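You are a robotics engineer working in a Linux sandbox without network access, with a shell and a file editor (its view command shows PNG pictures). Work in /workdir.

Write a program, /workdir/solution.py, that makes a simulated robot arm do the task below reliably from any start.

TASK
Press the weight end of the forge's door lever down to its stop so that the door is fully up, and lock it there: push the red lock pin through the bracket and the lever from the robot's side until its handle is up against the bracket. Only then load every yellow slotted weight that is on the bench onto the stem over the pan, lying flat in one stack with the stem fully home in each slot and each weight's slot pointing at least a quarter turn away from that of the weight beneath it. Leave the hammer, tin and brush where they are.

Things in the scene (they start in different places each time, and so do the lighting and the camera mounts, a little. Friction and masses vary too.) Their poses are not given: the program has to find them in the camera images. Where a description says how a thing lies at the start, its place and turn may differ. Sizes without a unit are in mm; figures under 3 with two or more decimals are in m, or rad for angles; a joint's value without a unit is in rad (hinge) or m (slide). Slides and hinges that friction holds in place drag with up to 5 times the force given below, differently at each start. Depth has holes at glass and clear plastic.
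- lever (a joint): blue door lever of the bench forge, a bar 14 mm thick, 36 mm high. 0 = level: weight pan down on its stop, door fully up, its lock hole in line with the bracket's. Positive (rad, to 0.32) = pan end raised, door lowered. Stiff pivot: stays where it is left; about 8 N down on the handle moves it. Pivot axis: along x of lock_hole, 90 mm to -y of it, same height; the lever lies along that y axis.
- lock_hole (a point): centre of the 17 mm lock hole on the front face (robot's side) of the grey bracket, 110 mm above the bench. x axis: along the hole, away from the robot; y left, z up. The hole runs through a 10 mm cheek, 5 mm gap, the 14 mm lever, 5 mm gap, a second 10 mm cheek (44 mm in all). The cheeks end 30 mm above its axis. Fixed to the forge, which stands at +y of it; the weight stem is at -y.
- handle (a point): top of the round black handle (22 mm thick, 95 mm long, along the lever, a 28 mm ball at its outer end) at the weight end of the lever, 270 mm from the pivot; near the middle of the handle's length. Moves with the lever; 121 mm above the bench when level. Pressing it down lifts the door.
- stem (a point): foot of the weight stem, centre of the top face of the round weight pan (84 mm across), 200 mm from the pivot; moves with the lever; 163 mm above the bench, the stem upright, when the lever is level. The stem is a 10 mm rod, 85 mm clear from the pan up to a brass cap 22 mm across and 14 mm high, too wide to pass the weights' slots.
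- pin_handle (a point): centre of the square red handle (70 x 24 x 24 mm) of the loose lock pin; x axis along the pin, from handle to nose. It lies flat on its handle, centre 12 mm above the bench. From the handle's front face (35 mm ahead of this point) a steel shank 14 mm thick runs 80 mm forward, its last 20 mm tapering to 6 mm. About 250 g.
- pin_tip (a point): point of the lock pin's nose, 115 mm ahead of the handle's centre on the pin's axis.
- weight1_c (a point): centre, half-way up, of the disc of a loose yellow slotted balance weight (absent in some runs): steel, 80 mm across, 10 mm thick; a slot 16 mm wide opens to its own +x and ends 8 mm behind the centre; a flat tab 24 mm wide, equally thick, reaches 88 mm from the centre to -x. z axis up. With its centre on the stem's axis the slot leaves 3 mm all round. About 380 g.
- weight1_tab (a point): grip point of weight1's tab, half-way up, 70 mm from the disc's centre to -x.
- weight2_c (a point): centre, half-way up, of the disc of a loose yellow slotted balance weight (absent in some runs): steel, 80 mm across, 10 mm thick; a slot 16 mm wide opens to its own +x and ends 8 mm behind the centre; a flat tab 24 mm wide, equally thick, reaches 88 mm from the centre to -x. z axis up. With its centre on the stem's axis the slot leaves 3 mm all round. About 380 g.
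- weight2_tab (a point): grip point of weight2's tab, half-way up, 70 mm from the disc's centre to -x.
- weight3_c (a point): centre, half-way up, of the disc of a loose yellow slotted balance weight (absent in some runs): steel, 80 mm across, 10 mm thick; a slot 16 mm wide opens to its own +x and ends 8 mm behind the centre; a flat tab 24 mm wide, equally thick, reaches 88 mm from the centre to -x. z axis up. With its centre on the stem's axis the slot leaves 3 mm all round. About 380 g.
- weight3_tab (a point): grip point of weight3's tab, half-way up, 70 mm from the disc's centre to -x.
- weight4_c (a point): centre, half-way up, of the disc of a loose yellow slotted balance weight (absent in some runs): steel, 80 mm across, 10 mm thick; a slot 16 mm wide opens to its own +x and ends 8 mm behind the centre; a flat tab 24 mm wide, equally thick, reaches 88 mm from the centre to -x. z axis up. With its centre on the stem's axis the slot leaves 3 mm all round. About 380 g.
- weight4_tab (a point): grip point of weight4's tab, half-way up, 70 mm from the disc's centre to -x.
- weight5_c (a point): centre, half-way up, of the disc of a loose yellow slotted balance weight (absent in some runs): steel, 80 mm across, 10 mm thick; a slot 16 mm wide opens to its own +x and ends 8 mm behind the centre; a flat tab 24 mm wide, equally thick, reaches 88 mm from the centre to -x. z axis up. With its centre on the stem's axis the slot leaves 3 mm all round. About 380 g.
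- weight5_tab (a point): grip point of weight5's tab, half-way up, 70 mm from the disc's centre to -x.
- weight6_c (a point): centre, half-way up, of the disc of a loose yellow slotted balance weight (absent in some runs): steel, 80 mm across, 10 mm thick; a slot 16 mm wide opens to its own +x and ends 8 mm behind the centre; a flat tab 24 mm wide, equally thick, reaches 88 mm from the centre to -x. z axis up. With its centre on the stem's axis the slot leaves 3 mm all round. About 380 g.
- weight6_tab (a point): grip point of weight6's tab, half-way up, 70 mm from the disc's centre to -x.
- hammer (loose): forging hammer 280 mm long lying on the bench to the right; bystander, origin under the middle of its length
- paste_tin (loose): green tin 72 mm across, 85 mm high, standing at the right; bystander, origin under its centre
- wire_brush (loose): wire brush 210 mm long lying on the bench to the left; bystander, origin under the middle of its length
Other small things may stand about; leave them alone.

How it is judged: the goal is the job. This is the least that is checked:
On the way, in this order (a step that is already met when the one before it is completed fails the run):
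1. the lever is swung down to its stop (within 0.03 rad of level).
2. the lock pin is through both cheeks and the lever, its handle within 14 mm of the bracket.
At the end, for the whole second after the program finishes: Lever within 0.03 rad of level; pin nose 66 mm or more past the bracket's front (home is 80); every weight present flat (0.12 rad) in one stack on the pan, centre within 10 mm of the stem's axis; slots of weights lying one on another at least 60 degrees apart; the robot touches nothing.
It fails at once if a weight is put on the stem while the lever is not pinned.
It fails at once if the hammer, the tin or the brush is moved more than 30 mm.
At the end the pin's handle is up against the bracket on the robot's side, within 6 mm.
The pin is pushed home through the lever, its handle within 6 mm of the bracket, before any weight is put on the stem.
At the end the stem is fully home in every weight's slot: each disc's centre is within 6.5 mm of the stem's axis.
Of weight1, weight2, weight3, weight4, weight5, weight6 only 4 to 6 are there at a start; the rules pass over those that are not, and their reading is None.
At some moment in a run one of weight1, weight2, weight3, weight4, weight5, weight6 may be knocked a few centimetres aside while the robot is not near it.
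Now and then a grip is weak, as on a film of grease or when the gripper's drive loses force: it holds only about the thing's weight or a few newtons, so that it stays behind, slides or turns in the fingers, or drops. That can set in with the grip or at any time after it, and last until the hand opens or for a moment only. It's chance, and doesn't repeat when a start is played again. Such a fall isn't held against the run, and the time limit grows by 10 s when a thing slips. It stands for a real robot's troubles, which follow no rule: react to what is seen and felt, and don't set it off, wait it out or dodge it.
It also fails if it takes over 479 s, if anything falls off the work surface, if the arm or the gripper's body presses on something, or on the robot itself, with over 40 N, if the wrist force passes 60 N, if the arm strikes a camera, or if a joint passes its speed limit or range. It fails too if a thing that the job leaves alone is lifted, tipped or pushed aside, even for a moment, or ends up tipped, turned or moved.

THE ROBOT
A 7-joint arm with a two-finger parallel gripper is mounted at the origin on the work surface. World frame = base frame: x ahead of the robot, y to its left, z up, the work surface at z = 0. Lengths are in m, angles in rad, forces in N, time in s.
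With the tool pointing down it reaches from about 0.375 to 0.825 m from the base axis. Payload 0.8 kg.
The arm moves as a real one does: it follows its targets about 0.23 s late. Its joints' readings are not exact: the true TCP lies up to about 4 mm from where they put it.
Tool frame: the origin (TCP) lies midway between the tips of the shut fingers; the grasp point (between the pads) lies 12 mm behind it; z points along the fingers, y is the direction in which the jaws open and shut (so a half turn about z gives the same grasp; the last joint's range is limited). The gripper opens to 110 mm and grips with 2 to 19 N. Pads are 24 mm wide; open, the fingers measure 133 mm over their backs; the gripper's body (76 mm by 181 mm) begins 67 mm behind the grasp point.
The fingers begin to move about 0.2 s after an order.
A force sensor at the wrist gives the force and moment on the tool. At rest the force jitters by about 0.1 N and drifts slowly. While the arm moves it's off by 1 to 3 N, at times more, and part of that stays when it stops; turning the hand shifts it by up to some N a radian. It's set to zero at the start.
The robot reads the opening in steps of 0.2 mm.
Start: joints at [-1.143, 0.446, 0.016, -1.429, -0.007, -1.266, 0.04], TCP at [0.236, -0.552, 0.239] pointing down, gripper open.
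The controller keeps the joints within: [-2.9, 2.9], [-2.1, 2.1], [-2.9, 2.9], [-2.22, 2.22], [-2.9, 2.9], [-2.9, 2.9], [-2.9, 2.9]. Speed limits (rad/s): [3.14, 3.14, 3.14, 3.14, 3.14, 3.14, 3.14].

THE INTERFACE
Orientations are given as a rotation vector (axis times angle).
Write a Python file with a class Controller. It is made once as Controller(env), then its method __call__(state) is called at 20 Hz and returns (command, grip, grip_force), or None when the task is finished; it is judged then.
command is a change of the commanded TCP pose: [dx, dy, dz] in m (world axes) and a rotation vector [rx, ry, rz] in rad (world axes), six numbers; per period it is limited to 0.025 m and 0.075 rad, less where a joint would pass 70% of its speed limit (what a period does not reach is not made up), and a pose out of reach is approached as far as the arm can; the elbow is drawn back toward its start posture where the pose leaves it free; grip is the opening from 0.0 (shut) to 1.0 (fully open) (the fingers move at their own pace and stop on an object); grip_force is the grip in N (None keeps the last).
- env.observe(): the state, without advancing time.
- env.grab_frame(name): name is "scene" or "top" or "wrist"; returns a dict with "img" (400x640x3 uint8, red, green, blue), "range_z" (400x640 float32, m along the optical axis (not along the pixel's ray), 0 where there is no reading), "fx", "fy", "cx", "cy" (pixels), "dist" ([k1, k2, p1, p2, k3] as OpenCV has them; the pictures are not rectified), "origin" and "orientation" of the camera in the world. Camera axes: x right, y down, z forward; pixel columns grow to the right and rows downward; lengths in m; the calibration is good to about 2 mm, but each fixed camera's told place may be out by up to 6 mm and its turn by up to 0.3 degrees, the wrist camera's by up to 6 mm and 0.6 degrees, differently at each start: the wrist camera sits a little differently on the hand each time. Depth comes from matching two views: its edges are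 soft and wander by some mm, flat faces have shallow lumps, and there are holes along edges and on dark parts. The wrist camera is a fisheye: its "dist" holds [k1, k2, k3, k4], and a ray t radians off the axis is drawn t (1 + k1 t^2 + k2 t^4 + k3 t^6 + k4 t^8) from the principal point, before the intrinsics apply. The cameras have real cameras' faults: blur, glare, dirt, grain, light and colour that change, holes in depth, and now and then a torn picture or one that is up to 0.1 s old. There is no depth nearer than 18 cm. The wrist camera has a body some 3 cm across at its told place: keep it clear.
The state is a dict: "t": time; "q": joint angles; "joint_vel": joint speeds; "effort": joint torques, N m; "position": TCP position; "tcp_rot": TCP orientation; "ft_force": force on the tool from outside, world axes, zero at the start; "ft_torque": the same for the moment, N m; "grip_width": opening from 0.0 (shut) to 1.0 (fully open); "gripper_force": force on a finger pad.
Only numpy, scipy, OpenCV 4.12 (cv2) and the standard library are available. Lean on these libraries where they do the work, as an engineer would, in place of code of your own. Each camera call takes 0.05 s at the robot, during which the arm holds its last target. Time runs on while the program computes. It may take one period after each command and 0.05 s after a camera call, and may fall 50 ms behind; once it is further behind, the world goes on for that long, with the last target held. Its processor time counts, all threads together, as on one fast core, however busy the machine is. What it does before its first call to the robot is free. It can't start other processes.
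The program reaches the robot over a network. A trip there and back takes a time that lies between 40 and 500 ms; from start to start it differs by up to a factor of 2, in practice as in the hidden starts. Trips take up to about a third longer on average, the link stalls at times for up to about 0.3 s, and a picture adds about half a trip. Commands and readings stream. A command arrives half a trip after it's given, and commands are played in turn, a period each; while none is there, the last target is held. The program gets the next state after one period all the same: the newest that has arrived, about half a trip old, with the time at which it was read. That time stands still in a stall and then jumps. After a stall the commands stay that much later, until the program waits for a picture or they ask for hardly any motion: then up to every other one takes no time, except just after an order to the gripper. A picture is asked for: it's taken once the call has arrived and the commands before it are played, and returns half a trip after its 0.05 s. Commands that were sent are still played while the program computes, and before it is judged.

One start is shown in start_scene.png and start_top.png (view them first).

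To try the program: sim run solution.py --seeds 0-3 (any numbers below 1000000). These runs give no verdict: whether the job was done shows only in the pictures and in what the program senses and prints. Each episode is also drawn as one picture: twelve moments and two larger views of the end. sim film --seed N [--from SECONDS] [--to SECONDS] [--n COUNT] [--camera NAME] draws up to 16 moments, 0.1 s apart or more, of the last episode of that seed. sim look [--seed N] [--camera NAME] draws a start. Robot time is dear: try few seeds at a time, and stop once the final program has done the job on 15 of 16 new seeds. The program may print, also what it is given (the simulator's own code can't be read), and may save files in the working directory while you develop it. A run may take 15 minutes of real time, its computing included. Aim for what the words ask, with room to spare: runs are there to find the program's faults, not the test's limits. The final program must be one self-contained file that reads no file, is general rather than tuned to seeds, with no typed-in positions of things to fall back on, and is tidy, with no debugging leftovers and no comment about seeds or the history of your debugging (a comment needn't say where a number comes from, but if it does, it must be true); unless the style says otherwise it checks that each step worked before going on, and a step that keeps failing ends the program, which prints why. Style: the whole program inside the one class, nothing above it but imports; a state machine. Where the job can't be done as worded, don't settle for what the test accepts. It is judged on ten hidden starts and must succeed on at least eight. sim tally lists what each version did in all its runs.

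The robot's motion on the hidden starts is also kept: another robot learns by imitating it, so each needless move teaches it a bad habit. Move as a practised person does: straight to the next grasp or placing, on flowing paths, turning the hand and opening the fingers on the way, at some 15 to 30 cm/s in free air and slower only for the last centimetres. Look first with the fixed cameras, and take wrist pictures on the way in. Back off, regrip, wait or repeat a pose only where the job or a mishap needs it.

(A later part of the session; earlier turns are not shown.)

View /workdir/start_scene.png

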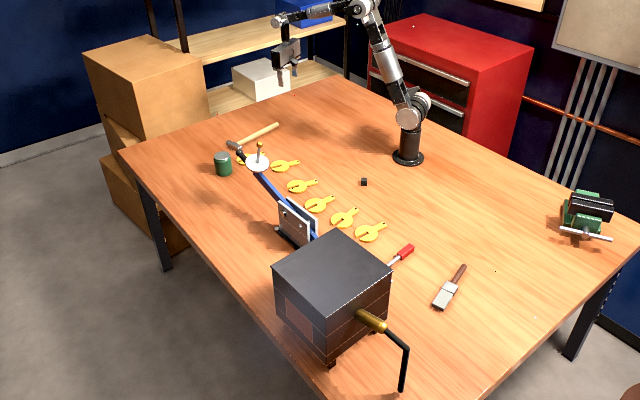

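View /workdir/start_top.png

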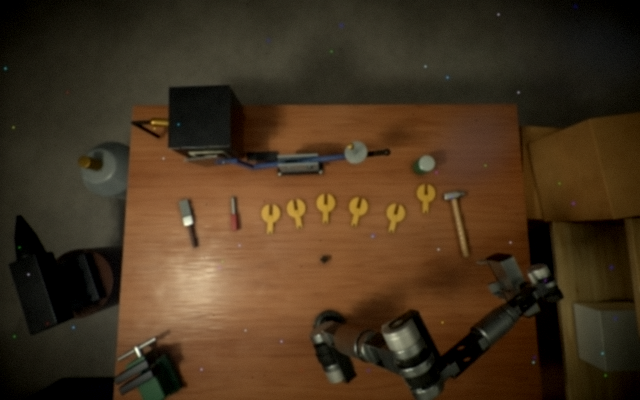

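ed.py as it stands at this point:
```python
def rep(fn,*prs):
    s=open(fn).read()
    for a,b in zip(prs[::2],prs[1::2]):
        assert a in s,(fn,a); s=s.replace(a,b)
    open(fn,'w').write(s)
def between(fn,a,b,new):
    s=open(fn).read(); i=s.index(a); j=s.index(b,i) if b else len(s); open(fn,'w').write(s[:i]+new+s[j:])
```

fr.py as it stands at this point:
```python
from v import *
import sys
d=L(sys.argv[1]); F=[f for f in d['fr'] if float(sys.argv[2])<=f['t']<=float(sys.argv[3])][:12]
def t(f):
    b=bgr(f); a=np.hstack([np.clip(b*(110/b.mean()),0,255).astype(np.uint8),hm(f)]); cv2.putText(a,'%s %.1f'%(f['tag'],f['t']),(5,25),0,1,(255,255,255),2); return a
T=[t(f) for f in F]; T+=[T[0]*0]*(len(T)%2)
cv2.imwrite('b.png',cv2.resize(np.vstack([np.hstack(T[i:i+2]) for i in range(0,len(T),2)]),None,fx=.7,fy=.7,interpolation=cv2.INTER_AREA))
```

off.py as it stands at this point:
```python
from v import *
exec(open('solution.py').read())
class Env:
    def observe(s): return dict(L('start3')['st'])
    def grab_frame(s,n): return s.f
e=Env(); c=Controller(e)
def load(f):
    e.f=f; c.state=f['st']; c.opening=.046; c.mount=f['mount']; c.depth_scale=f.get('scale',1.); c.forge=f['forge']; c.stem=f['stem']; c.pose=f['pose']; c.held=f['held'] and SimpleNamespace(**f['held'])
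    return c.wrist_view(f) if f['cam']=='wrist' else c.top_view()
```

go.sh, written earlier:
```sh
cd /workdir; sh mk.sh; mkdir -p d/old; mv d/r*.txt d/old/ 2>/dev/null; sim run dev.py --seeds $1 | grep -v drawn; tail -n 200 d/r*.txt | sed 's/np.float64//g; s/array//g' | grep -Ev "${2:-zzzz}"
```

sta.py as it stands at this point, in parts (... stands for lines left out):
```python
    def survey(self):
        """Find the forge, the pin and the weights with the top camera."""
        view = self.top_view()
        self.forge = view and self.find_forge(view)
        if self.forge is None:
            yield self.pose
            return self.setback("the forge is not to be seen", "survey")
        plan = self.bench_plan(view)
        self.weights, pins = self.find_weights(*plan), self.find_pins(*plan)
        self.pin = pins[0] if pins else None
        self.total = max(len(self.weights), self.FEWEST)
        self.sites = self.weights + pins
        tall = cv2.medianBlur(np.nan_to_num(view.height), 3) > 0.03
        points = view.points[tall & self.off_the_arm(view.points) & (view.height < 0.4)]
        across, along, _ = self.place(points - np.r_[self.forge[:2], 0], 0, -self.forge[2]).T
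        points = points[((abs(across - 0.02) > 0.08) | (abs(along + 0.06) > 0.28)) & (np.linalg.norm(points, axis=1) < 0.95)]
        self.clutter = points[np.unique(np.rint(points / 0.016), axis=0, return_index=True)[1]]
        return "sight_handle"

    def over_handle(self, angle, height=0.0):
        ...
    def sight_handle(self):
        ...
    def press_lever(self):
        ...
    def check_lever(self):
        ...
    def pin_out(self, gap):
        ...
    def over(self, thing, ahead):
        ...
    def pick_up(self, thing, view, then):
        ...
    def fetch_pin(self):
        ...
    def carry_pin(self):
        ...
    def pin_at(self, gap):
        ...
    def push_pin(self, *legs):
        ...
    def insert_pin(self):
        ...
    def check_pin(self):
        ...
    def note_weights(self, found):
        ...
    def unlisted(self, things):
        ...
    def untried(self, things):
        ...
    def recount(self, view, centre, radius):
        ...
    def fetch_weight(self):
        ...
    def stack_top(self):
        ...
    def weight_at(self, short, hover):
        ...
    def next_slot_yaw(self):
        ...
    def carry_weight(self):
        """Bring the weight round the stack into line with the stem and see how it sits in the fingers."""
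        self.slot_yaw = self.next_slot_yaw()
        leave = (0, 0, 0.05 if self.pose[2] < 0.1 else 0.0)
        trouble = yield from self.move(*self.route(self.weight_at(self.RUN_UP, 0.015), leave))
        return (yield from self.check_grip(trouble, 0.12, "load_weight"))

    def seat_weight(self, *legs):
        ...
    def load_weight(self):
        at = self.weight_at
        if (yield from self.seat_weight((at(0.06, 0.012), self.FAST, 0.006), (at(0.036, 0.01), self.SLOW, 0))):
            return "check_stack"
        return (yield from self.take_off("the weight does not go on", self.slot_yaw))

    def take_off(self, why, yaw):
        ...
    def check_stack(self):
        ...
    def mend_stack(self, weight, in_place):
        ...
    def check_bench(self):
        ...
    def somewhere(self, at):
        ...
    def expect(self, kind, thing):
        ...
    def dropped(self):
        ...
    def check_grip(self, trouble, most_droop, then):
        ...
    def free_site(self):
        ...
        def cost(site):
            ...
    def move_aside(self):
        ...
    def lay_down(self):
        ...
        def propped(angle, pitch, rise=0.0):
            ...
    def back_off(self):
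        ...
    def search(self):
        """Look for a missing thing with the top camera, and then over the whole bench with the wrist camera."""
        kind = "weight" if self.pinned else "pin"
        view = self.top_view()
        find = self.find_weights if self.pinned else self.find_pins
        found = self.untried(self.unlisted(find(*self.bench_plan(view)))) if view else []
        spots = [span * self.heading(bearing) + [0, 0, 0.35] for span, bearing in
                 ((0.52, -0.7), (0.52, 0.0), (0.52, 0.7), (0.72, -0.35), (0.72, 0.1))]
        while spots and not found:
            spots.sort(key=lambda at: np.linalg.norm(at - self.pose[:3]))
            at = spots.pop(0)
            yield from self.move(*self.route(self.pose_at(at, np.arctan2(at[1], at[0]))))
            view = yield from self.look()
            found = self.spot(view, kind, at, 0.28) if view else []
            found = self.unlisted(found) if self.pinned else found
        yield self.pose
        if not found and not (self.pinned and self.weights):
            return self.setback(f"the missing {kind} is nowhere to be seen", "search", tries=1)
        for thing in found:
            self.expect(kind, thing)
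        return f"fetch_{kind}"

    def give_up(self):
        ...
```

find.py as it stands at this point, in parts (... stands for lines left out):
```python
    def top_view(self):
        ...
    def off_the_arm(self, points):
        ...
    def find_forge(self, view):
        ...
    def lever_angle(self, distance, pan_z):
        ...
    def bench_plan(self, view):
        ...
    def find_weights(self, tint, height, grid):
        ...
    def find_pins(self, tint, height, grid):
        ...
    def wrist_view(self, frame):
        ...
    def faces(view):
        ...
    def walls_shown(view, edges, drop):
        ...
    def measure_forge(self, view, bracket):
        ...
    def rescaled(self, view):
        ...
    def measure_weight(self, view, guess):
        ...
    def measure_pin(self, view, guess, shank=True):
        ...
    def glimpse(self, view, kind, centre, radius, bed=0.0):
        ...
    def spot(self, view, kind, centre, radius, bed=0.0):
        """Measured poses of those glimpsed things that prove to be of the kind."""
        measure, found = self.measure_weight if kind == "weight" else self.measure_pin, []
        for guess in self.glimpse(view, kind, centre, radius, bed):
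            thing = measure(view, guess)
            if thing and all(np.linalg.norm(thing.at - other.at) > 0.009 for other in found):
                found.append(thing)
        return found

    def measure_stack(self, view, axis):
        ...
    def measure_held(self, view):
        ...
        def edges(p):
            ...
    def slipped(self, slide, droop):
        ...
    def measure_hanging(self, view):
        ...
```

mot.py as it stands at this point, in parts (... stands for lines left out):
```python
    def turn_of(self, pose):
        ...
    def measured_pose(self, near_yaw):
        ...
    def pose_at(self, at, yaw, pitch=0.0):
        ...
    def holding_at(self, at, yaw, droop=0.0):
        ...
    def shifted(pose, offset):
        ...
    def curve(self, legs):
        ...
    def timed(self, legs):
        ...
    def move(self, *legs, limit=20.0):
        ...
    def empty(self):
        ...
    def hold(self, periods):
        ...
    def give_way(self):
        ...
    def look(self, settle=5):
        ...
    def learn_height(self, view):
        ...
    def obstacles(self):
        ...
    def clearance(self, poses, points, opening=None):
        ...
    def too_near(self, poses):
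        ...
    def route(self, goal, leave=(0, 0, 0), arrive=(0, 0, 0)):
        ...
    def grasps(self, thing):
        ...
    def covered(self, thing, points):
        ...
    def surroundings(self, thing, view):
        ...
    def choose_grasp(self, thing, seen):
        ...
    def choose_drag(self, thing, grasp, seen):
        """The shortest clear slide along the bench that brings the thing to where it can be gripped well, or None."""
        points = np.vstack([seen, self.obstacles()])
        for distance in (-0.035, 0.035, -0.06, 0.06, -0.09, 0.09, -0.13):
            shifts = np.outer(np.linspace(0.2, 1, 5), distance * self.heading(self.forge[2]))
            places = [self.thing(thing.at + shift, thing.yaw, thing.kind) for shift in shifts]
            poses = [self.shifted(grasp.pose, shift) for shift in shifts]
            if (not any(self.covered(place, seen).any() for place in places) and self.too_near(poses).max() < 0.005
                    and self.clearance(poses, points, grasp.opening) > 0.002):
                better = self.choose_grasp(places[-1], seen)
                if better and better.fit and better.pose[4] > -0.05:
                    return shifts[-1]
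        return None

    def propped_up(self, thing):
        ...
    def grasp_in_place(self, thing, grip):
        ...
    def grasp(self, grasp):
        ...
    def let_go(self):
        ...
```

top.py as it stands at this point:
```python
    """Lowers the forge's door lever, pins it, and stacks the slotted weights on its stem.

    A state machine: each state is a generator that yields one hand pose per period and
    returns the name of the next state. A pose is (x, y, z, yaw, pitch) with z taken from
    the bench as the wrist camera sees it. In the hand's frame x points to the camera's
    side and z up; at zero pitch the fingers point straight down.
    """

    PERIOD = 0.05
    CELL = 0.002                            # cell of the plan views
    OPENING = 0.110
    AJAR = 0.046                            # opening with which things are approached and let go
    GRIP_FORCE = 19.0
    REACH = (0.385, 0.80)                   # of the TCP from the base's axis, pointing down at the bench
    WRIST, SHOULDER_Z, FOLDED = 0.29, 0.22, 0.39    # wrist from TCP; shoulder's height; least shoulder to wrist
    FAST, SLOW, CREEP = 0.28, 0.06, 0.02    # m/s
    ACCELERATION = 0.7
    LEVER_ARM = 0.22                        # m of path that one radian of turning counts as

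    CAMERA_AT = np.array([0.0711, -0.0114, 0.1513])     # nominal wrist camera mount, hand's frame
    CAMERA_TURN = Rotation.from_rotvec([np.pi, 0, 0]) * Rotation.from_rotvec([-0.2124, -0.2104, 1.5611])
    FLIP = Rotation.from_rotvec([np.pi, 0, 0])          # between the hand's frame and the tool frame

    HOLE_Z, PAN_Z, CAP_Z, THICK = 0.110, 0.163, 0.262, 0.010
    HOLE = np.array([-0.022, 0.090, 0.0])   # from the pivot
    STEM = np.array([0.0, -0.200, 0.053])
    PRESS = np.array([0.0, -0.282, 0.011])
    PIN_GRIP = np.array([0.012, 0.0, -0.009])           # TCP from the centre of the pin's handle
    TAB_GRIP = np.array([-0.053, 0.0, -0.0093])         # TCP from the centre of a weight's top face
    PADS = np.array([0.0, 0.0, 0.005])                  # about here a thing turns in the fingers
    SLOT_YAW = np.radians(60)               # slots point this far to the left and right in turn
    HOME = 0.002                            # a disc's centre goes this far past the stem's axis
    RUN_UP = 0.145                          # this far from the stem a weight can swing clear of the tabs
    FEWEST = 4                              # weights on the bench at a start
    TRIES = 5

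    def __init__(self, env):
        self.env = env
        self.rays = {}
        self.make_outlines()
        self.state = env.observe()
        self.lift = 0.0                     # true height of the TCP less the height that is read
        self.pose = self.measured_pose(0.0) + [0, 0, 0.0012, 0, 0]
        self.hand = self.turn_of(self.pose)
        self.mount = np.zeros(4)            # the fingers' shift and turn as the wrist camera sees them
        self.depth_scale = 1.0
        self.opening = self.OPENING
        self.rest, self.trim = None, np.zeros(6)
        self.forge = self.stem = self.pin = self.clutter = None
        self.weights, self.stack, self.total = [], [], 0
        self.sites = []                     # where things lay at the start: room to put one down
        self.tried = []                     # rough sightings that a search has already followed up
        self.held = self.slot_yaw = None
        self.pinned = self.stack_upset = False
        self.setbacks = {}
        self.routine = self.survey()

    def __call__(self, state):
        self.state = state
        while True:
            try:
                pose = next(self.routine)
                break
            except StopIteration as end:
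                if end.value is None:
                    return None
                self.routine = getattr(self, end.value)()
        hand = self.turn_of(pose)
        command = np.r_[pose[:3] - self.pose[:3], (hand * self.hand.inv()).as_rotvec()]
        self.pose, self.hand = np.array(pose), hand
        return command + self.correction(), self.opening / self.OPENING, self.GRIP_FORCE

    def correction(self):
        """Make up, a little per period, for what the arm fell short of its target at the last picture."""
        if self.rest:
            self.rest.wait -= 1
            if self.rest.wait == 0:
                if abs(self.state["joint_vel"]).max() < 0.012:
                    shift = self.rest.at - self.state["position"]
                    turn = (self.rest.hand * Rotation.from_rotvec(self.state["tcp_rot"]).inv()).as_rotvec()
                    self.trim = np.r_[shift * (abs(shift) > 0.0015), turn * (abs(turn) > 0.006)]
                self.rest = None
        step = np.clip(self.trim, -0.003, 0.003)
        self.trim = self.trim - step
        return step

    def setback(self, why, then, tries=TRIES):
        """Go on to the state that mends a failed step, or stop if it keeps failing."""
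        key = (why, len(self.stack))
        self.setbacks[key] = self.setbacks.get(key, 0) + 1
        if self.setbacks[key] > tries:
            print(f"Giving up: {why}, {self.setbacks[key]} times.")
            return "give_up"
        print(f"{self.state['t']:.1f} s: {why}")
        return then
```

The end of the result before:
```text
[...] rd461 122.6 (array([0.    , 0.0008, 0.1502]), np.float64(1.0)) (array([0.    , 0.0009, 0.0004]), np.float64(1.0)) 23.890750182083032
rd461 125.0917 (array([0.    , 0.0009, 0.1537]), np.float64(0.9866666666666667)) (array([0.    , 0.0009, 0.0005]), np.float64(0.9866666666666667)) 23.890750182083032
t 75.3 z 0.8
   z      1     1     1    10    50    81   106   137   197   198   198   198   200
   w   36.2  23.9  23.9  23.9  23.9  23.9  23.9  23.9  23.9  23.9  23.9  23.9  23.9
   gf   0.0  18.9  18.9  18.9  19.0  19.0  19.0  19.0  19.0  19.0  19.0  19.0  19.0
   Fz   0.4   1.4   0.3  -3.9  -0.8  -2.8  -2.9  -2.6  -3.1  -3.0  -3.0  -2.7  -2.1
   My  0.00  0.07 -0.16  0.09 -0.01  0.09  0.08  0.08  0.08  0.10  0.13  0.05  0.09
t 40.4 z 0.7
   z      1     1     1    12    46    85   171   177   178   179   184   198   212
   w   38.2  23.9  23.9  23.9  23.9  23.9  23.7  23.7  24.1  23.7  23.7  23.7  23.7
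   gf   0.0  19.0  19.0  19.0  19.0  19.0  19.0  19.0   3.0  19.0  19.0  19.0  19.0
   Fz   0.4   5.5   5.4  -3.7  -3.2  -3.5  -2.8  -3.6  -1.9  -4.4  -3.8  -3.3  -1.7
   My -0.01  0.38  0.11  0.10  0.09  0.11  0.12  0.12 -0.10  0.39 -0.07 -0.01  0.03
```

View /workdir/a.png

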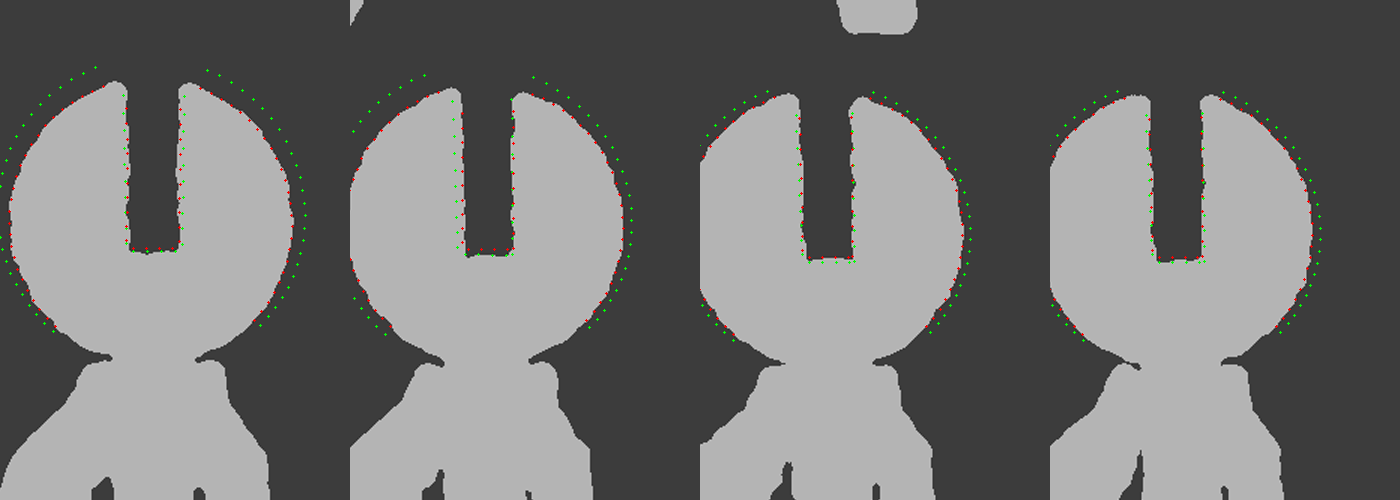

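```bash
cd /workdir && python3 - <<'E'
from ed import *
rep('sta.py','self.check_grip(trouble, 0.12, "load_weight")','self.check_grip(trouble, 0.35 - self.held.droop, "load_weight")')
rep('sta.py','''        if (yield from self.seat_weight((at(0.06, 0.012), self.FAST, 0.006), (at(0.036, 0.01), self.SLOW, 0))):''','''        if (yield from self.seat_weight((at(0.1, 0.014), self.FAST, 0.015), (at(0.06, 0.012), self.FAST, 0.006),
                                        (at(0.036, 0.01), self.SLOW, 0))):''')
rep('find.py','''            if thing and all(np.linalg.norm(thing.at - other.at) > 0.009 for other in found):''','''            if thing and all(np.linalg.norm((thing.at - other.at) * [1, 1, 10]) > 0.07 for other in found):''')
rep('mot.py','for distance in (-0.035, 0.035, -0.06, 0.06, -0.09, 0.09, -0.13):','for distance in (-0.03, -0.045, 0.035, -0.06, 0.06, -0.09, 0.09, -0.13):')
rep('mot.py','self.too_near(poses).max() < 0.005\n','self.too_near(poses).max() < 0.01\n')
rep('sta.py','''        self.sites = self.weights + pins
''','''        ahead = self.heading(self.forge[2])
        self.sites = [self.thing(thing.at - max(thing.at @ ahead - self.forge[:2] @ ahead[:2] + back, 0) * ahead, self.forge[2])
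                      for things, back in ((self.weights, 0.14), (pins, 0.17)) for thing in things]
''')
rep('top.py','# where things lay at the start: room to put one down','# room to put a thing down: where things lay, but clear of the lever')
E
python3 fr.py rca27 42 61
```

View /workdir/b.png

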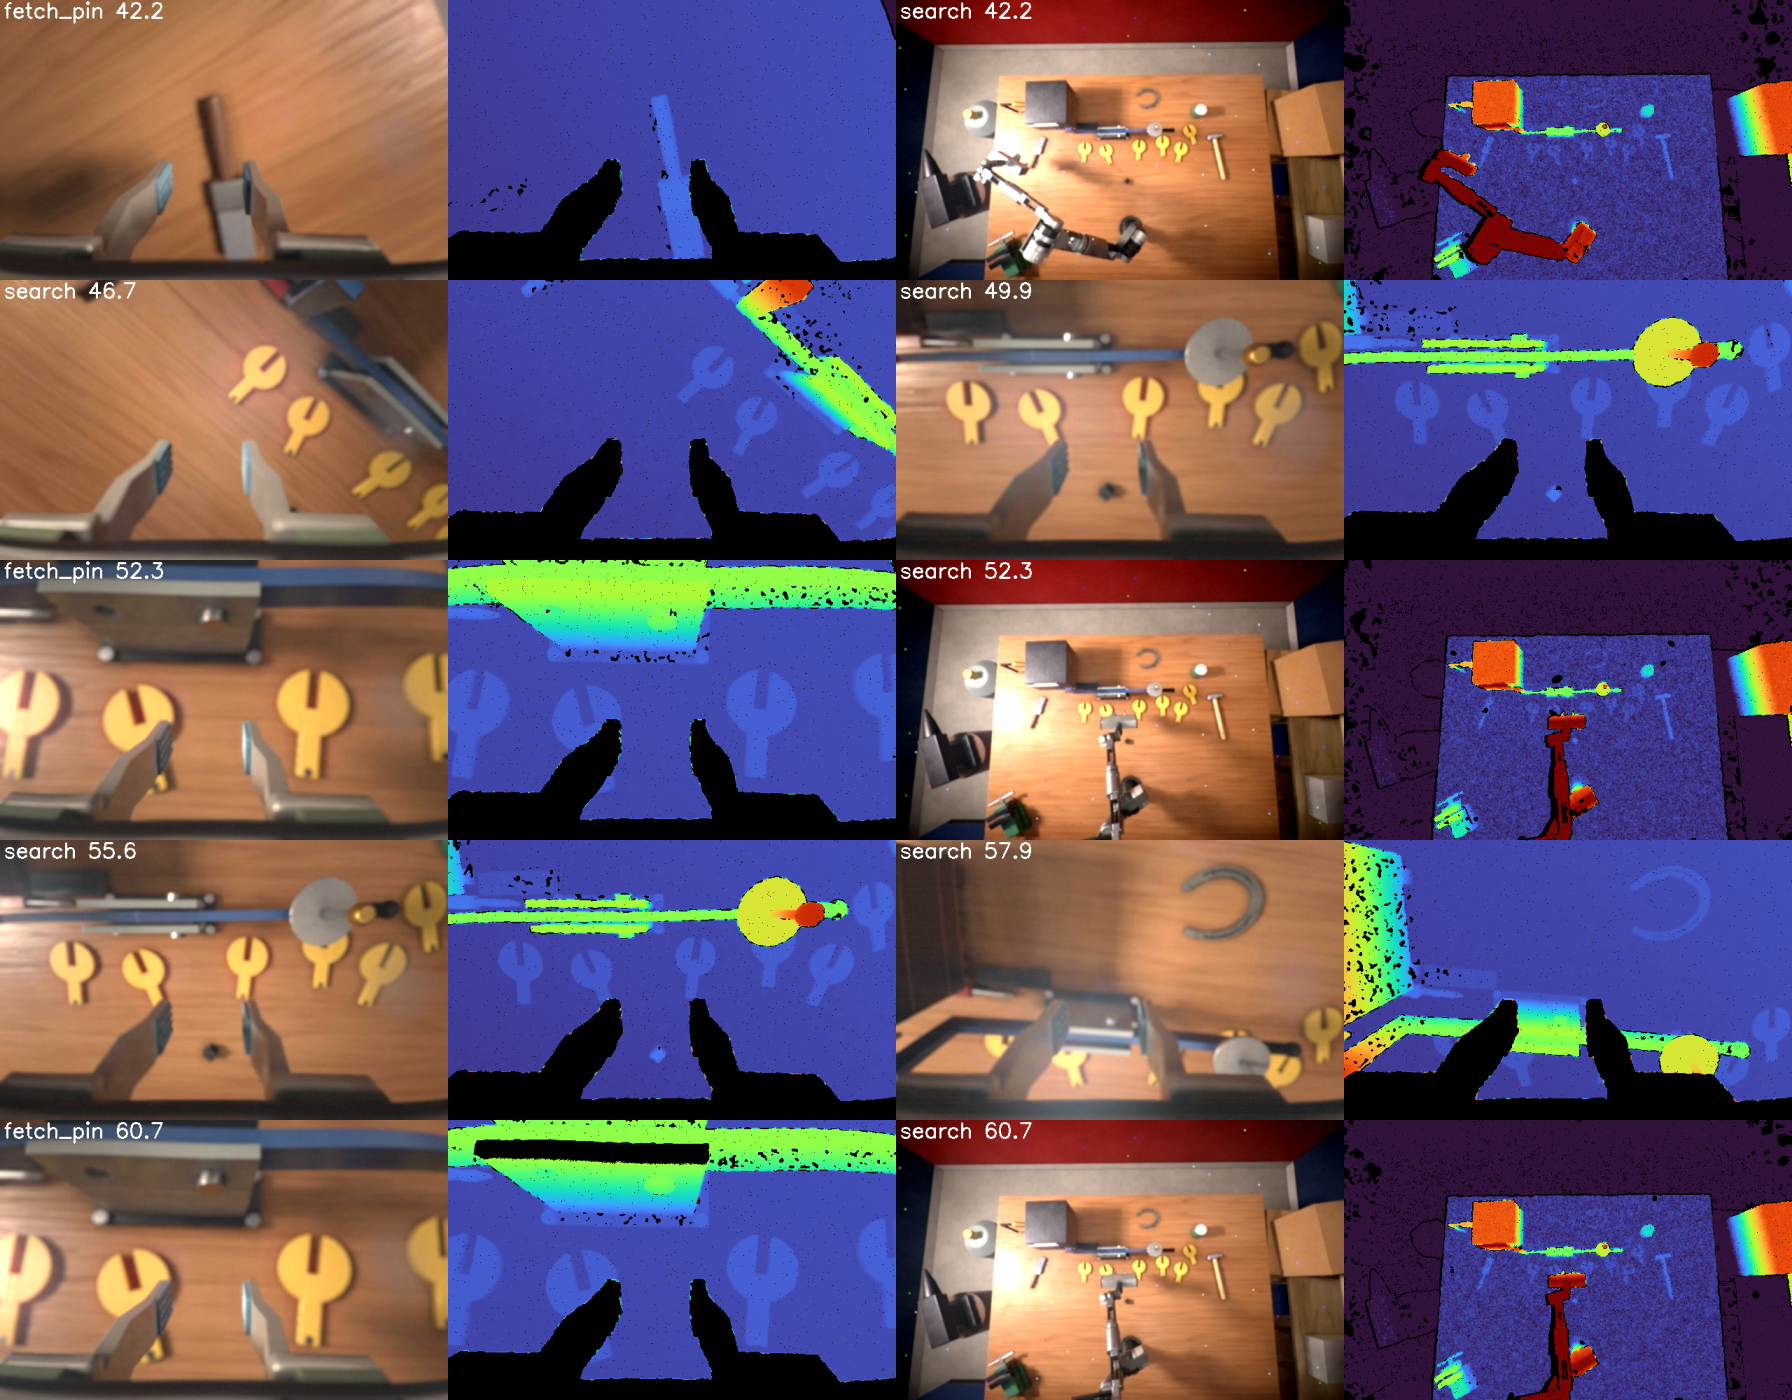

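```bash
cd /workdir && python3 - <<'E'
from ed import *
rep('sta.py','''            found = self.unlisted(found) if self.pinned else found
''','''            found = self.untried(self.unlisted(found) if self.pinned else found)
''')
E
sh go.sh 113,118,12,102 'cap-stem|forge|trim| count '
```

```text
seed 113: ran (109.69 s, 4.33 s of it while the program computed)
  peaks (forces smoothed over 0.04 s; joint_speed as a share of its limit): {'wrist_N': 20.93, 'joint_speed': 0.49}
  printed:
    58.6 s: the weight slipped out
    Done: lever pinned, 6 weights on the stem.
    log rca27
seed 118: ran (93.47 s, 3.67 s of it while the program computed)
  peaks (forces smoothed over 0.04 s; joint_speed as a share of its limit): {'wrist_N': 26.13, 'joint_speed': 0.35}
  printed:
    Done: lever pinned, 5 weights on the stem.
    log r6d87
seed 12: ran (107.18 s, 4.19 s of it while the program computed)
  peaks (forces smoothed over 0.04 s; joint_speed as a share of its limit): {'wrist_N': 26.03, 'joint_speed': 0.65}
  printed:
    Done: lever pinned, 5 weights on the stem.
    log ra788
seed 102: ran (93.2 s, 3.82 s of it while the program computed)
  peaks (forces smoothed over 0.04 s; joint_speed as a share of its limit): {'wrist_N': 21.51, 'joint_speed': 0.38}
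  printed:
    Done: lever pinned, 6 weights on the stem.
    log rbedc
4 run
==> d/r6d87.txt <==
13.2 check_lever recount 3 5
16.9 fetch_pin recount 5 5
16.9 fetch_pin grasp [0.472 0.384 0.012] [0.48 0.   0.  ] (([0.482, 0.389, 0.003, 0.477, 0.004]), 0.046, True, False)
22.2 carry_pin held [-0.786 -0.068] w 23.9
26.1 check_pin pin [ 1.3  0.2 -4.4] ((-0.006), (-0.071))
29.4 fetch_weight grasp [ 0.518 -0.252  0.01 ] [-0.11  0.   -0.  ] (([ 0.465, -0.246,  0.001, -0.113,  0.   ]), 0.046, True, False)
34.9 carry_weight held [ 0.241 -0.002] w 23.9
38.4 check_stack STACK [  0.8   0.8 173. ] [59.798  0.    -0.002]
41.6 fetch_weight grasp [0.539 0.022 0.01 ] [-0.26  0.    0.  ] (([ 0.487,  0.036,  0.001, -0.264,  0.   ]), 0.046, True, False)
46.7 carry_weight held [0.347 0.077] w 23.7
50.2 check_stack STACK [  2.2   1.5 183. ] [-60.048  -0.001   0.002]
53.8 fetch_weight grasp [ 0.51  -0.449  0.01 ] [ 0.12 -0.    0.  ] (([ 0.457, -0.455,  0.001,  0.116, -0.   ]), 0.046, True, False)
59.1 carry_weight held [-0.007 -0.002] w 23.9
62.5 check_stack STACK [  0.6   0.4 193. ] [60.078 -0.002  0.003]
65.8 fetch_weight grasp [0.555 0.154 0.01 ] [ 0.11 -0.    0.  ] (([ 0.503,  0.148,  0.001,  0.113, -0.   ]), 0.046, True, False)
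71.3 carry_weight held [0.318 0.003] w 23.9
74.7 check_stack STACK [  2.2   2.2 203. ] [-59.738  -0.001   0.003]
78.5 fetch_weight grasp [0.517 0.302 0.01 ] [ 0.42  0.   -0.  ] (([0.468, 0.281, 0.001, 0.416, 0.002]), 0.046, True, False)
85.1 carry_weight held [1.382 0.025] w 23.7
88.6 check_stack STACK [  2.   -0.8 212.9] [60.628 -0.    -0.001]

==> d/ra788.txt <==
12.5 check_lever recount 5 5
15.6 fetch_pin recount 5 5
15.6 fetch_pin grasp [0.438 0.369 0.012] [ 0.36 -0.    0.  ] (([ 0.449,  0.373,  0.003,  0.357, -0.004]), 0.046, True, False)
20.2 carry_pin held [ 0.106 -0.105] w 23.9
24.0 check_pin pin [ 0.1  0.2 -4.4] ((-0.002), (-0.082))
26.6 fetch_weight grasp [0.559 0.036 0.01 ] [0.5 0.  0. ] (([ 0.5  ,  0.003,  0.005,  0.503, -0.35 ]), 0.036, False, False)
26.6 fetch_weight grasp [0.529 0.038 0.01 ] [0.5 0.  0. ] (([0.483, 0.012, 0.001, 0.503, 0.   ]), 0.046, True, False)
31.7 fetch_weight SETBACK the weight had to be drawn clear back_off
33.5 fetch_weight grasp [0.55  0.033 0.01 ] [ 0.35 -0.    0.  ] (([ 0.486,  0.01 ,  0.001, -2.78 ,  0.   ]), 0.036, False, False)
33.5 fetch_weight grasp [0.521 0.035 0.01 ] [0.35 0.   0.  ] (([0.471, 0.017, 0.001, 0.346, 0.   ]), 0.046, True, False)
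39.6 fetch_weight SETBACK the weight had to be drawn clear back_off
43.7 fetch_weight grasp [0.522 0.036 0.01 ] [ 0.35 -0.    0.  ] (([ 0.472,  0.018,  0.001,  0.349, -0.001]), 0.046, True, False)
49.2 carry_weight held [ 0.852 -0.003] w 23.9
52.6 check_stack STACK [  2.1   1.2 173. ] [-59.696  -0.001   0.003]
55.6 fetch_weight grasp [ 0.537 -0.194  0.01 ] [-0.13 -0.    0.  ] (([ 0.485, -0.187,  0.001, -0.127, -0.002]), 0.046, True, False)
60.7 carry_weight held [ 0.05  -0.001] w 23.9
64.1 check_stack STACK [  0.8   0.8 183. ] [60.033 -0.001  0.002]
67.1 fetch_weight grasp [0.529 0.139 0.01 ] [-0.4 -0.  -0. ] (([ 0.481,  0.16 ,  0.001, -0.402, -0.001]), 0.046, True, False)
72.7 carry_weight held [0.356 0.006] w 23.9
76.2 check_stack STACK [  2.4   2.6 193. ] [-59.849  -0.     -0.002]
79.6 fetch_weight grasp [ 0.473 -0.324  0.01 ] [-0.29 -0.    0.  ] (([ 0.422, -0.309,  0.001, -0.29 , -0.001]), 0.046, True, False)
84.9 carry_weight held [0.101 0.001] w 23.9
88.3 check_stack STACK [  1.1   0.1 202.9] [60.109 -0.     0.002]
91.6 fetch_weight grasp [ 0.52  -0.445  0.01 ] [ 0.21 -0.   -0.  ] (([ 0.468, -0.456,  0.001,  0.21 , -0.001]), 0.046, True, False)
99.1 carry_weight held [-0.268  0.   ] w 23.9
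102.6 check_stack STACK [  2.2   1.8 212.9] [-59.988   0.     -0.003]

==> d/rbedc.txt <==
12.4 check_lever recount 6 6
15.5 fetch_pin recount 6 6
15.5 fetch_pin grasp [0.444 0.379 0.012] [0.05 0.   0.  ] (([0.456, 0.38 , 0.003, 0.047, 0.004]), 0.046, True, False)
19.8 carry_pin held [-1.351 -0.073] w 23.9
23.6 check_pin pin [ 1.9  0.3 -4.3] ((0.001), (-0.078))
26.4 fetch_weight grasp [ 0.533 -0.162  0.01 ] [-0.06  0.   -0.  ] (([ 0.48 , -0.159,  0.001, -0.06 ,  0.002]), 0.046, True, False)
31.0 carry_weight held [0.023 0.001] w 23.9
34.5 check_stack STACK [  1.2   0.2 173. ] [59.824  0.001  0.   ]
36.8 fetch_weight grasp [ 0.485 -0.045  0.01 ] [0.33 0.   0.  ] (([ 0.435, -0.062,  0.001,  0.328,  0.   ]), 0.046, True, False)
41.7 carry_weight held [ 0.195 -0.006] w 23.9
45.2 check_stack STACK [  2.3   2.4 183. ] [-60.036  -0.001   0.001]
48.1 fetch_weight grasp [ 0.468 -0.251  0.01 ] [ 0.14  0.   -0.  ] (([ 0.416, -0.258,  0.001,  0.136,  0.001]), 0.046, True, False)
52.5 carry_weight held [ 0.304 -0.007] w 23.9
56.0 check_stack STACK [  1.3  -0.4 193. ] [60.008 -0.001  0.003]
58.6 fetch_weight grasp [0.546 0.145 0.01 ] [ 0.41 -0.   -0.  ] (([ 0.497,  0.124,  0.001,  0.406, -0.   ]), 0.046, True, False)
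63.4 carry_weight held [-0.074  0.08 ] w 23.9
66.9 check_stack STACK [  2.6   2.8 203. ] [-59.625   0.     -0.004]
69.8 fetch_weight grasp [ 0.526 -0.354  0.01 ] [ 0.04  0.   -0.  ] (([ 0.473, -0.357,  0.001,  0.04 ,  0.   ]), 0.046, True, False)
74.4 carry_weight held [-0.223 -0.007] w 23.9
77.8 check_stack STACK [  1.   -0.3 213. ] [60.606  0.    -0.003]
80.7 fetch_weight grasp [0.477 0.223 0.01 ] [ 0.47 -0.    0.  ] (([ 0.43 ,  0.199,  0.001,  0.472, -0.001]), 0.046, True, False)
85.8 carry_weight held [ 0.833 -0.005] w 23.9
89.3 check_stack STACK [  2.7   2.5 223. ] [-59.806   0.      0.002]

==> d/rca27.txt <==
12.0 check_lever recount 6 6
15.4 fetch_pin recount 6 6
15.4 fetch_pin grasp [0.494 0.396 0.012] [-0.27 -0.    0.  ] (([ 0.505,  0.393,  0.007, -0.272, -0.351]), 0.036, False, False)
15.4 fetch_pin grasp [0.464 0.396 0.012] [-0.27  0.    0.  ] (([ 0.461,  0.396,  0.004, -0.272, -0.1  ]), 0.046, True, False)
15.4 fetch_pin grasp [0.449 0.395 0.012] [-0.27  0.    0.  ] (([ 0.446,  0.396,  0.003, -0.272,  0.   ]), 0.046, True, False)
19.8 fetch_pin SETBACK the pin had to be drawn clear back_off
21.9 fetch_pin recount 6 6
21.9 fetch_pin grasp [0.451 0.395 0.012] [-0.26 -0.    0.  ] (([ 0.448,  0.396,  0.003, -0.262, -0.001]), 0.046, True, False)
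27.1 carry_pin held [ 0.488 -0.043] w 23.9
30.9 check_pin pin [ 2.4  0.3 -4.3] ((-0.008), (-0.08))
33.5 fetch_weight grasp [ 0.521 -0.205  0.01 ] [ 0.01  0.   -0.  ] (([ 0.468, -0.206,  0.001,  0.008,  0.   ]), 0.046, True, False)
38.2 carry_weight held [-0.5    0.073] w 23.9
41.7 check_stack STACK [  2.    0.3 173.1] [60.305  0.001 -0.001]
44.2 fetch_weight grasp [ 0.496 -0.055  0.01 ] [-0.09 -0.    0.  ] (([ 0.443, -0.051,  0.001, -0.086, -0.   ]), 0.046, True, False)
48.9 carry_weight held [-0.078 -0.003] w 23.9
52.4 check_stack STACK [  1.8   1.5 183.1] [-59.859   0.001   0.004]
55.2 fetch_weight grasp [ 0.481 -0.32   0.01 ] [-0.26  0.   -0.  ] (([ 0.429, -0.306,  0.001, -0.26 ,  0.002]), 0.046, True, False)
58.6 carry_weight SETBACK the weight slipped out fetch_weight
60.2 fetch_weight grasp [ 0.479 -0.317  0.01 ] [-0.26  0.    0.  ] (([ 0.428, -0.303,  0.001, -0.256,  0.   ]), 0.046, True, False)
65.3 carry_weight held [-0.294  0.005] w 23.9
68.7 check_stack STACK [  1.4  -0.7 193.1] [60.341  0.    -0.001]
71.8 fetch_weight grasp [0.467 0.156 0.01 ] [ 0.32 -0.    0.  ] (([ 0.417,  0.139,  0.001,  0.325, -0.003]), 0.046, True, False)
77.8 carry_weight held [3.082 0.036] w 23.9
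81.2 check_stack STACK [  1.4   2.6 203.1] [-59.381  -0.001   0.002]
84.6 fetch_weight grasp [ 0.591 -0.38   0.01 ] [ 0.33  0.   -0.  ] (([ 0.541, -0.397,  0.001,  0.33 ,  0.001]), 0.046, True, False)
89.2 carry_weight held [-0.214 -0.011] w 23.9
92.8 check_stack STACK [  1.5  -0.8 213.1] [60.873 -0.001 -0.001]
96.3 fetch_weight grasp [0.482 0.29  0.01 ] [-0.07 -0.    0.  ] (([ 0.43 ,  0.294,  0.001, -0.07 , -0.001]), 0.046, True, False)
102.1 carry_weight held [ 0.091 -0.002] w 23.9
105.5 check_stack STACK [  2.9   2.1 223.1] [-59.801  -0.      0.003]
```

```bash
cd /workdir && python3 - <<'E'
from off import *
d=L('ra788')
for x in d['log']:
  if 28.5<x['t']<32.6 : print('%.2f'%x['t'],x['pose'].round(4),x['position'].round(4),x['ft_force'].round(1),round(x['grip_width']*110,1),round(x['q'][3],2),c.too_near(x['pose']).round(3))
E
```

```text
28.58 [ 0.4901 -0.0024  0.0349  0.5033 -0.3496] [0.4374 0.0337 0.1602] [ 0.5 -0.9  0.2] 36.0 -2.21 [-0.025]
28.63 [ 0.4923 -0.0012  0.0278  0.5033 -0.3496] [0.4389 0.0303 0.1524] [-0.5 -0.4 -0.9] 36.0 -2.21 [-0.026]
28.69 [ 0.4941 -0.0002  0.0222  0.5033 -0.3496] [0.4418 0.0266 0.1436] [-0.8  1.2 -0.6] 36.0 -2.2 [-0.027]
28.74 [ 0.4954  0.0005  0.0181  0.5033 -0.3496] [0.4447 0.0235 0.1365] [ 0.2  0.1 -0.2] 36.0 -2.2 [-0.027]
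28.79 [ 0.4964  0.0011  0.015   0.5033 -0.3496] [0.4473 0.0208 0.1302] [0.2 0.3 0.7] 36.0 -2.2 [-0.028]
28.82 [ 0.4973  0.0016  0.0122  0.5033 -0.3496] [0.4487 0.0194 0.1272] [ 0.  -0.3  0.2] 36.0 -2.2 [-0.028]
28.82 [ 0.4982  0.0021  0.0094  0.5033 -0.3496] [0.4487 0.0194 0.1272] [ 0.  -0.3  0.2] 36.0 -2.2 [-0.028]
28.86 [ 0.499   0.0025  0.007   0.5033 -0.3496] [0.4511 0.0171 0.1219] [-1.   0.3  0.8] 36.0 -2.19 [-0.029]
28.91 [ 0.4995  0.0027  0.0056  0.5033 -0.3496] [0.4544 0.0142 0.1148] [-0.5  0.   0.8] 36.0 -2.19 [-0.029]
28.96 [ 0.4996  0.0028  0.005   0.5033 -0.3496] [0.4578 0.0111 0.1069] [-0.2  0.1  0.6] 36.0 -2.18 [-0.029]
29.06 [ 0.4997  0.0028  0.005   0.5033 -0.3496] [0.4648 0.0049 0.0904] [ 0.4 -0.6  0.8] 36.0 -2.17 [-0.029]
29.08 [ 0.4997  0.0028  0.005   0.5033 -0.3496] [0.4664 0.0035 0.0863] [0.2 0.2 0.2] 36.0 -2.17 [-0.029]
29.08 [ 0.4997  0.0028  0.005   0.5033 -0.3496] [0.4664 0.0035 0.0863] [0.2 0.2 0.2] 36.0 -2.17 [-0.029]
29.08 [ 0.4997  0.0028  0.005   0.5033 -0.3496] [0.4664 0.0035 0.0863] [0.2 0.2 0.2] 36.0 -2.17 [-0.029]
29.08 [ 0.4997  0.0028  0.005   0.5033 -0.3496] [0.4664 0.0035 0.0863] [0.2 0.2 0.2] 36.0 -2.17 [-0.029]
29.08 [ 0.4997  0.0028  0.005   0.5033 -0.3496] [0.4664 0.0035 0.0863] [0.2 0.2 0.2] 36.0 -2.17 [-0.029]
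29.39 [ 0.4997  0.0028  0.005   0.5033 -0.3496] [ 0.4828 -0.0013  0.0428] [-0.6 -0.1  0.9] 36.0 -2.15 [-0.029]
29.45 [ 0.4997  0.0028  0.005   0.5033 -0.3496] [ 0.4851 -0.0002  0.0359] [-1.3 -0.6 -0.2] 36.0 -2.15 [-0.029]
29.50 [ 0.4997  0.0028  0.005   0.5033 -0.3496] [0.4873 0.0008 0.0311] [-0.6 -0.5  0.3] 36.0 -2.15 [-0.029]
29.55 [ 0.4997  0.0028  0.005   0.5033 -0.3496] [0.4893 0.0019 0.0272] [-0.4  0.1 -0.3] 36.0 -2.15 [-0.029]
29.59 [ 0.4994  0.0028  0.005   0.5033 -0.3496] [0.4907 0.0025 0.0248] [ 0.3  0.1 -0.1] 36.0 -2.14 [-0.029]
29.64 [ 0.4983  0.0029  0.005   0.5033 -0.3496] [0.492  0.003  0.0228] [-0.  -0.2 -0.3] 36.0 -2.14 [-0.028]
29.69 [ 0.4961  0.0031  0.005   0.5033 -0.3496] [0.4931 0.0032 0.0215] [-0.1 -0.  -0.1] 36.0 -2.14 [-0.026]
29.74 [ 0.4933  0.0033  0.005   0.5033 -0.3496] [0.4942 0.0034 0.02  ] [-0.  -0.2  0.2] 36.0 -2.14 [-0.023]
29.77 [ 0.4903  0.0035  0.005   0.5033 -0.3496] [0.4948 0.0036 0.019 ] [-0.  -0.4  0.1] 36.0 -2.14 [-0.02]
29.82 [ 0.4873  0.0037  0.005   0.5033 -0.3496] [0.4956 0.0039 0.0172] [-0.1 -0.2  0.4] 36.0 -2.14 [-0.017]
29.88 [ 0.4843  0.0039  0.005   0.5033 -0.3496] [0.4961 0.0043 0.0156] [ 0.1 -0.   0.1] 36.0 -2.14 [-0.014]
29.93 [ 0.4813  0.0041  0.005   0.5033 -0.3496] [0.4965 0.0045 0.0142] [ 0.1 -0.6 -0. ] 36.0 -2.14 [-0.011]
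29.98 [ 0.4783  0.0044  0.005   0.5033 -0.3496] [0.4967 0.0046 0.0135] [ 0.2 -0.4  0. ] 35.5 -2.14 [-0.008]
30.03 [ 0.4753  0.0046  0.005   0.5033 -0.3496] [0.497  0.0045 0.0131] [ 0.6 -0.9  0.2] 31.1 -2.14 [-0.005]
30.06 [ 0.4726  0.0048  0.005   0.5033 -0.3496] [0.4972 0.0043 0.013 ] [ 0.2 -0.9  0.3] 28.3 -2.14 [-0.002]
30.10 [ 0.4707  0.0049  0.005   0.5033 -0.3496] [0.4974 0.0041 0.0129] [-0.3 -0.5  1. ] 22.9 -2.14 [-0.]
30.15 [ 0.4699  0.005   0.005   0.5033 -0.3496] [0.4975 0.0041 0.013 ] [-2.2 -0.8  5.3] 19.3 -2.14 [0.]
30.20 [ 0.4793  0.0047  0.0069  0.4951 -0.3509] [0.4979 0.0041 0.0133] [-6.2 -0.8 17.1] 18.2 -2.14 [-0.008]
30.27 [ 0.4886  0.0044  0.0088  0.487  -0.3523] [0.4983 0.004  0.0134] [-5.3 -0.7 14.5] 18.0 -2.13 [-0.017]
30.32 [ 0.4979  0.0041  0.0108  0.4789 -0.3536] [0.4983 0.004  0.0134] [-5.4 -0.5 14.5] 18.0 -2.13 [-0.026]
30.37 [ 0.4979  0.0041  0.0108  0.4789 -0.3536] [0.4983 0.004  0.0134] [-5.5 -0.7 14.7] 18.0 -2.13 [-0.026]
30.40 [ 0.4979  0.0041  0.0108  0.4789 -0.3536] [0.4983 0.004  0.0134] [-5.5 -0.5 14.7] 18.0 -2.13 [-0.026]
30.45 [ 0.4979  0.0041  0.0108  0.4789 -0.3536] [0.4983 0.004  0.0134] [-6.3 -0.9 15. ] 18.0 -2.13 [-0.026]
30.50 [ 0.4979  0.0041  0.0108  0.4789 -0.3536] [0.4988 0.004  0.0135] [-4.4 -0.6 10.5] 17.8 -2.13 [-0.026]
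30.55 [ 0.4979  0.0041  0.0108  0.4789 -0.3536] [0.499  0.0039 0.0138] [-3.3 -1.7 10.6] 16.5 -2.14 [-0.026]
30.60 [ 0.4979  0.0041  0.0108  0.4789 -0.3536] [0.4995 0.003  0.0148] [ 0.3 -1.5  9.5] 5.9 -2.14 [-0.026]
30.65 [ 0.4979  0.0041  0.0108  0.4789 -0.3536] [0.4984 0.0036 0.0153] [ 2.8 -0.1  5.4] 2.0 -2.14 [-0.026]
30.69 [ 0.4979  0.0041  0.0108  0.4789 -0.3536] [0.4965 0.0045 0.0152] [3.4 0.7 6.6] 0.8 -2.15 [-0.026]
30.74 [ 0.4979  0.0041  0.0108  0.4789 -0.3536] [0.494  0.0051 0.0152] [2.7 0.7 6.1] 0.5 -2.15 [-0.026]
30.79 [ 0.4979  0.0041  0.0108  0.4789 -0.3536] [0.4912 0.0056 0.0152] [2.5 0.3 6.4] 0.5 -2.16 [-0.026]
30.90 [ 0.4979  0.0041  0.0108  0.4789 -0.3536] [0.4854 0.0071 0.0152] [ 2.9 -0.2  6.3] 0.5 -2.17 [-0.026]
30.95 [ 0.4979  0.0041  0.0108  0.4789 -0.3536] [0.483  0.0075 0.0152] [2.5 0.2 6.5] 0.5 -2.18 [-0.026]
30.99 [ 0.4979  0.0041  0.0108  0.4789 -0.3536] [0.482  0.0074 0.0152] [1.7 0.4 5.7] 0.5 -2.18 [-0.026]
31.00 [ 0.4979  0.0041  0.0108  0.4789 -0.3536] [0.482  0.0074 0.0152] [2.4 0.5 5.4] 0.5 -2.18 [-0.026]
31.05 [ 0.4979  0.0041  0.0108  0.4789 -0.3536] [0.4811 0.0074 0.0153] [ 1.  -0.3  3.4] 0.5 -2.18 [-0.026]
31.10 [ 0.4979  0.0041  0.0108  0.4789 -0.3536] [0.4814 0.0076 0.0153] [-2.2 -0.3  2.2] 0.5 -2.17 [-0.026]
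31.18 [ 0.4979  0.0041  0.0108  0.4789 -0.3536] [0.4855 0.0067 0.0156] [0.2 0.3 0.2] 0.5 -2.16 [-0.026]
31.23 [ 0.4979  0.0041  0.0108  0.4789 -0.3536] [0.4894 0.0064 0.0164] [1.  0.4 0.3] 0.5 -2.15 [-0.026]
31.27 [ 0.4979  0.0041  0.0108  0.4789 -0.3536] [0.4922 0.0064 0.0171] [0.6 0.2 0.7] 0.5 -2.14 [-0.026]
31.31 [ 0.4979  0.0041  0.0108  0.4789 -0.3536] [0.4933 0.0064 0.0174] [ 0.4 -0.1  0.4] 0.5 -2.14 [-0.026]
31.33 [ 0.4979  0.0041  0.0108  0.4789 -0.3536] [0.4939 0.0065 0.0176] [ 0.3 -0.   0.5] 0.5 -2.14 [-0.026]
31.38 [ 0.4979  0.0041  0.0108  0.4789 -0.3536] [0.4945 0.0065 0.0177] [-0.2 -0.2  0.1] 0.5 -2.13 [-0.026]
31.42 [ 0.4979  0.0041  0.0108  0.4789 -0.3536] [0.4948 0.0066 0.0178] [-0.1 -0.2  0.4] 0.5 -2.13 [-0.026]
31.54 [ 0.4979  0.0041  0.0108  0.4789 -0.3536] [0.4952 0.0065 0.018 ] [-0.4 -0.1  0.1] 0.5 -2.13 [-0.026]
31.59 [ 0.4979  0.0041  0.0108  0.4789 -0.3536] [0.4953 0.0064 0.018 ] [-0.3 -0.2  0.2] 0.5 -2.13 [-0.026]
31.62 [ 0.4979  0.0041  0.0108  0.4789 -0.3536] [0.4954 0.0064 0.0181] [-0.3 -0.2  0. ] 0.5 -2.13 [-0.026]
31.67 [ 0.4979  0.0041  0.011   0.4789 -0.3536] [0.4955 0.0063 0.0181] [-0.4 -0.3  0.1] 0.5 -2.13 [-0.026]
31.72 [ 0.4975  0.0039  0.012   0.4789 -0.3536] [0.4955 0.0063 0.0181] [-0.3 -0.3  0. ] 0.5 -2.13 [-0.026]
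31.77 [ 0.4967  0.0035  0.0145  0.4789 -0.3536] [0.4956 0.0062 0.0181] [-0.2 -0.2  0.2] 0.5 -2.13 [-0.025]
31.84 [ 0.4954  0.0028  0.0186  0.4789 -0.3536] [0.4956 0.0062 0.0182] [-0.4 -0.3  0.1] 0.5 -2.13 [-0.025]
31.89 [ 0.4935  0.0018  0.0243  0.4789 -0.3536] [0.4956 0.0062 0.0182] [-0.4 -0.2  0.2] 0.5 -2.13 [-0.024]
31.93 [ 0.4911  0.0005  0.0317  0.4789 -0.3536] [0.4956 0.0062 0.0182] [-0.3 -0.4  0.1] 0.5 -2.13 [-0.023]
31.98 [ 0.4883 -0.0009  0.0402  0.4789 -0.3536] [0.4956 0.0062 0.0182] [-0.3 -0.3  0.2] 0.5 -2.13 [-0.022]
32.03 [ 0.4856 -0.0023  0.0484  0.4789 -0.3536] [0.4956 0.0062 0.0182] [-0.2 -0.3  0.2] 0.5 -2.13 [-0.022]
32.09 [ 0.4833 -0.0035  0.0553  0.4789 -0.3536] [0.4957 0.0062 0.0182] [-0.3 -0.2  0.4] 2.0 -2.13 [-0.022]
32.14 [ 0.4816 -0.0044  0.0606  0.4789 -0.3536] [0.4956 0.0062 0.0181] [-0.2 -0.3  0.3] 7.2 -2.13 [-0.021]
32.19 [ 0.4804 -0.005   0.0642  0.4789 -0.3536] [0.4957 0.0061 0.0182] [-0.3 -0.3  0.3] 13.6 -2.13 [-0.021]
32.24 [ 0.4798 -0.0053  0.0661  0.4789 -0.3536] [0.4956 0.0061 0.0181] [-0.3 -0.3  0.3] 20.5 -2.13 [-0.021]
32.29 [ 0.4796 -0.0054  0.0669  0.4789 -0.3536] [0.4957 0.0061 0.0182] [-0.3 -0.2  0.2] 27.4 -2.13 [-0.021]
32.34 [ 0.4795 -0.0055  0.0671  0.4789 -0.3536] [0.4955 0.0061 0.0181] [-0.3 -0.4 -0.1] 34.7 -2.13 [-0.021]
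32.39 [ 0.4795 -0.0054  0.0672  0.479  -0.3528] [0.4951 0.0061 0.0181] [-0.1 -0.1 -0.1] 41.2 -2.13 [-0.022]
32.39 [ 0.4796 -0.0052  0.0679  0.4792 -0.3491] [0.4951 0.0061 0.0181] [-0.1 -0.1 -0.1] 41.2 -2.13 [-0.023]
32.43 [ 0.4797 -0.0047  0.0696  0.4798 -0.3403] [0.4945 0.006  0.0181] [-0.4 -0.2 -0.5] 44.1 -2.13 [-0.026]
32.48 [ 0.48   -0.004   0.0724  0.4808 -0.3257] [0.4937 0.0057 0.0195] [-0.1 -0.5 -1. ] 45.3 -2.13 [-0.03]
32.53 [ 0.4803 -0.0028  0.0764  0.4823 -0.3052] [0.4929 0.0051 0.0227] [ 0.5  0.1 -1.5] 45.8 -2.13 [-0.037]
32.58 [ 0.4808 -0.0014  0.0815  0.4841 -0.2787] [0.4921 0.0043 0.0278] [ 0.1  0.7 -0.3] 45.9 -2.13 [-0.045]
32.58 [ 0.4813  0.0003  0.0877  0.4863 -0.2464] [0.4921 0.0043 0.0278] [ 0.1  0.7 -0.3] 45.9 -2.13 [-0.056]
```

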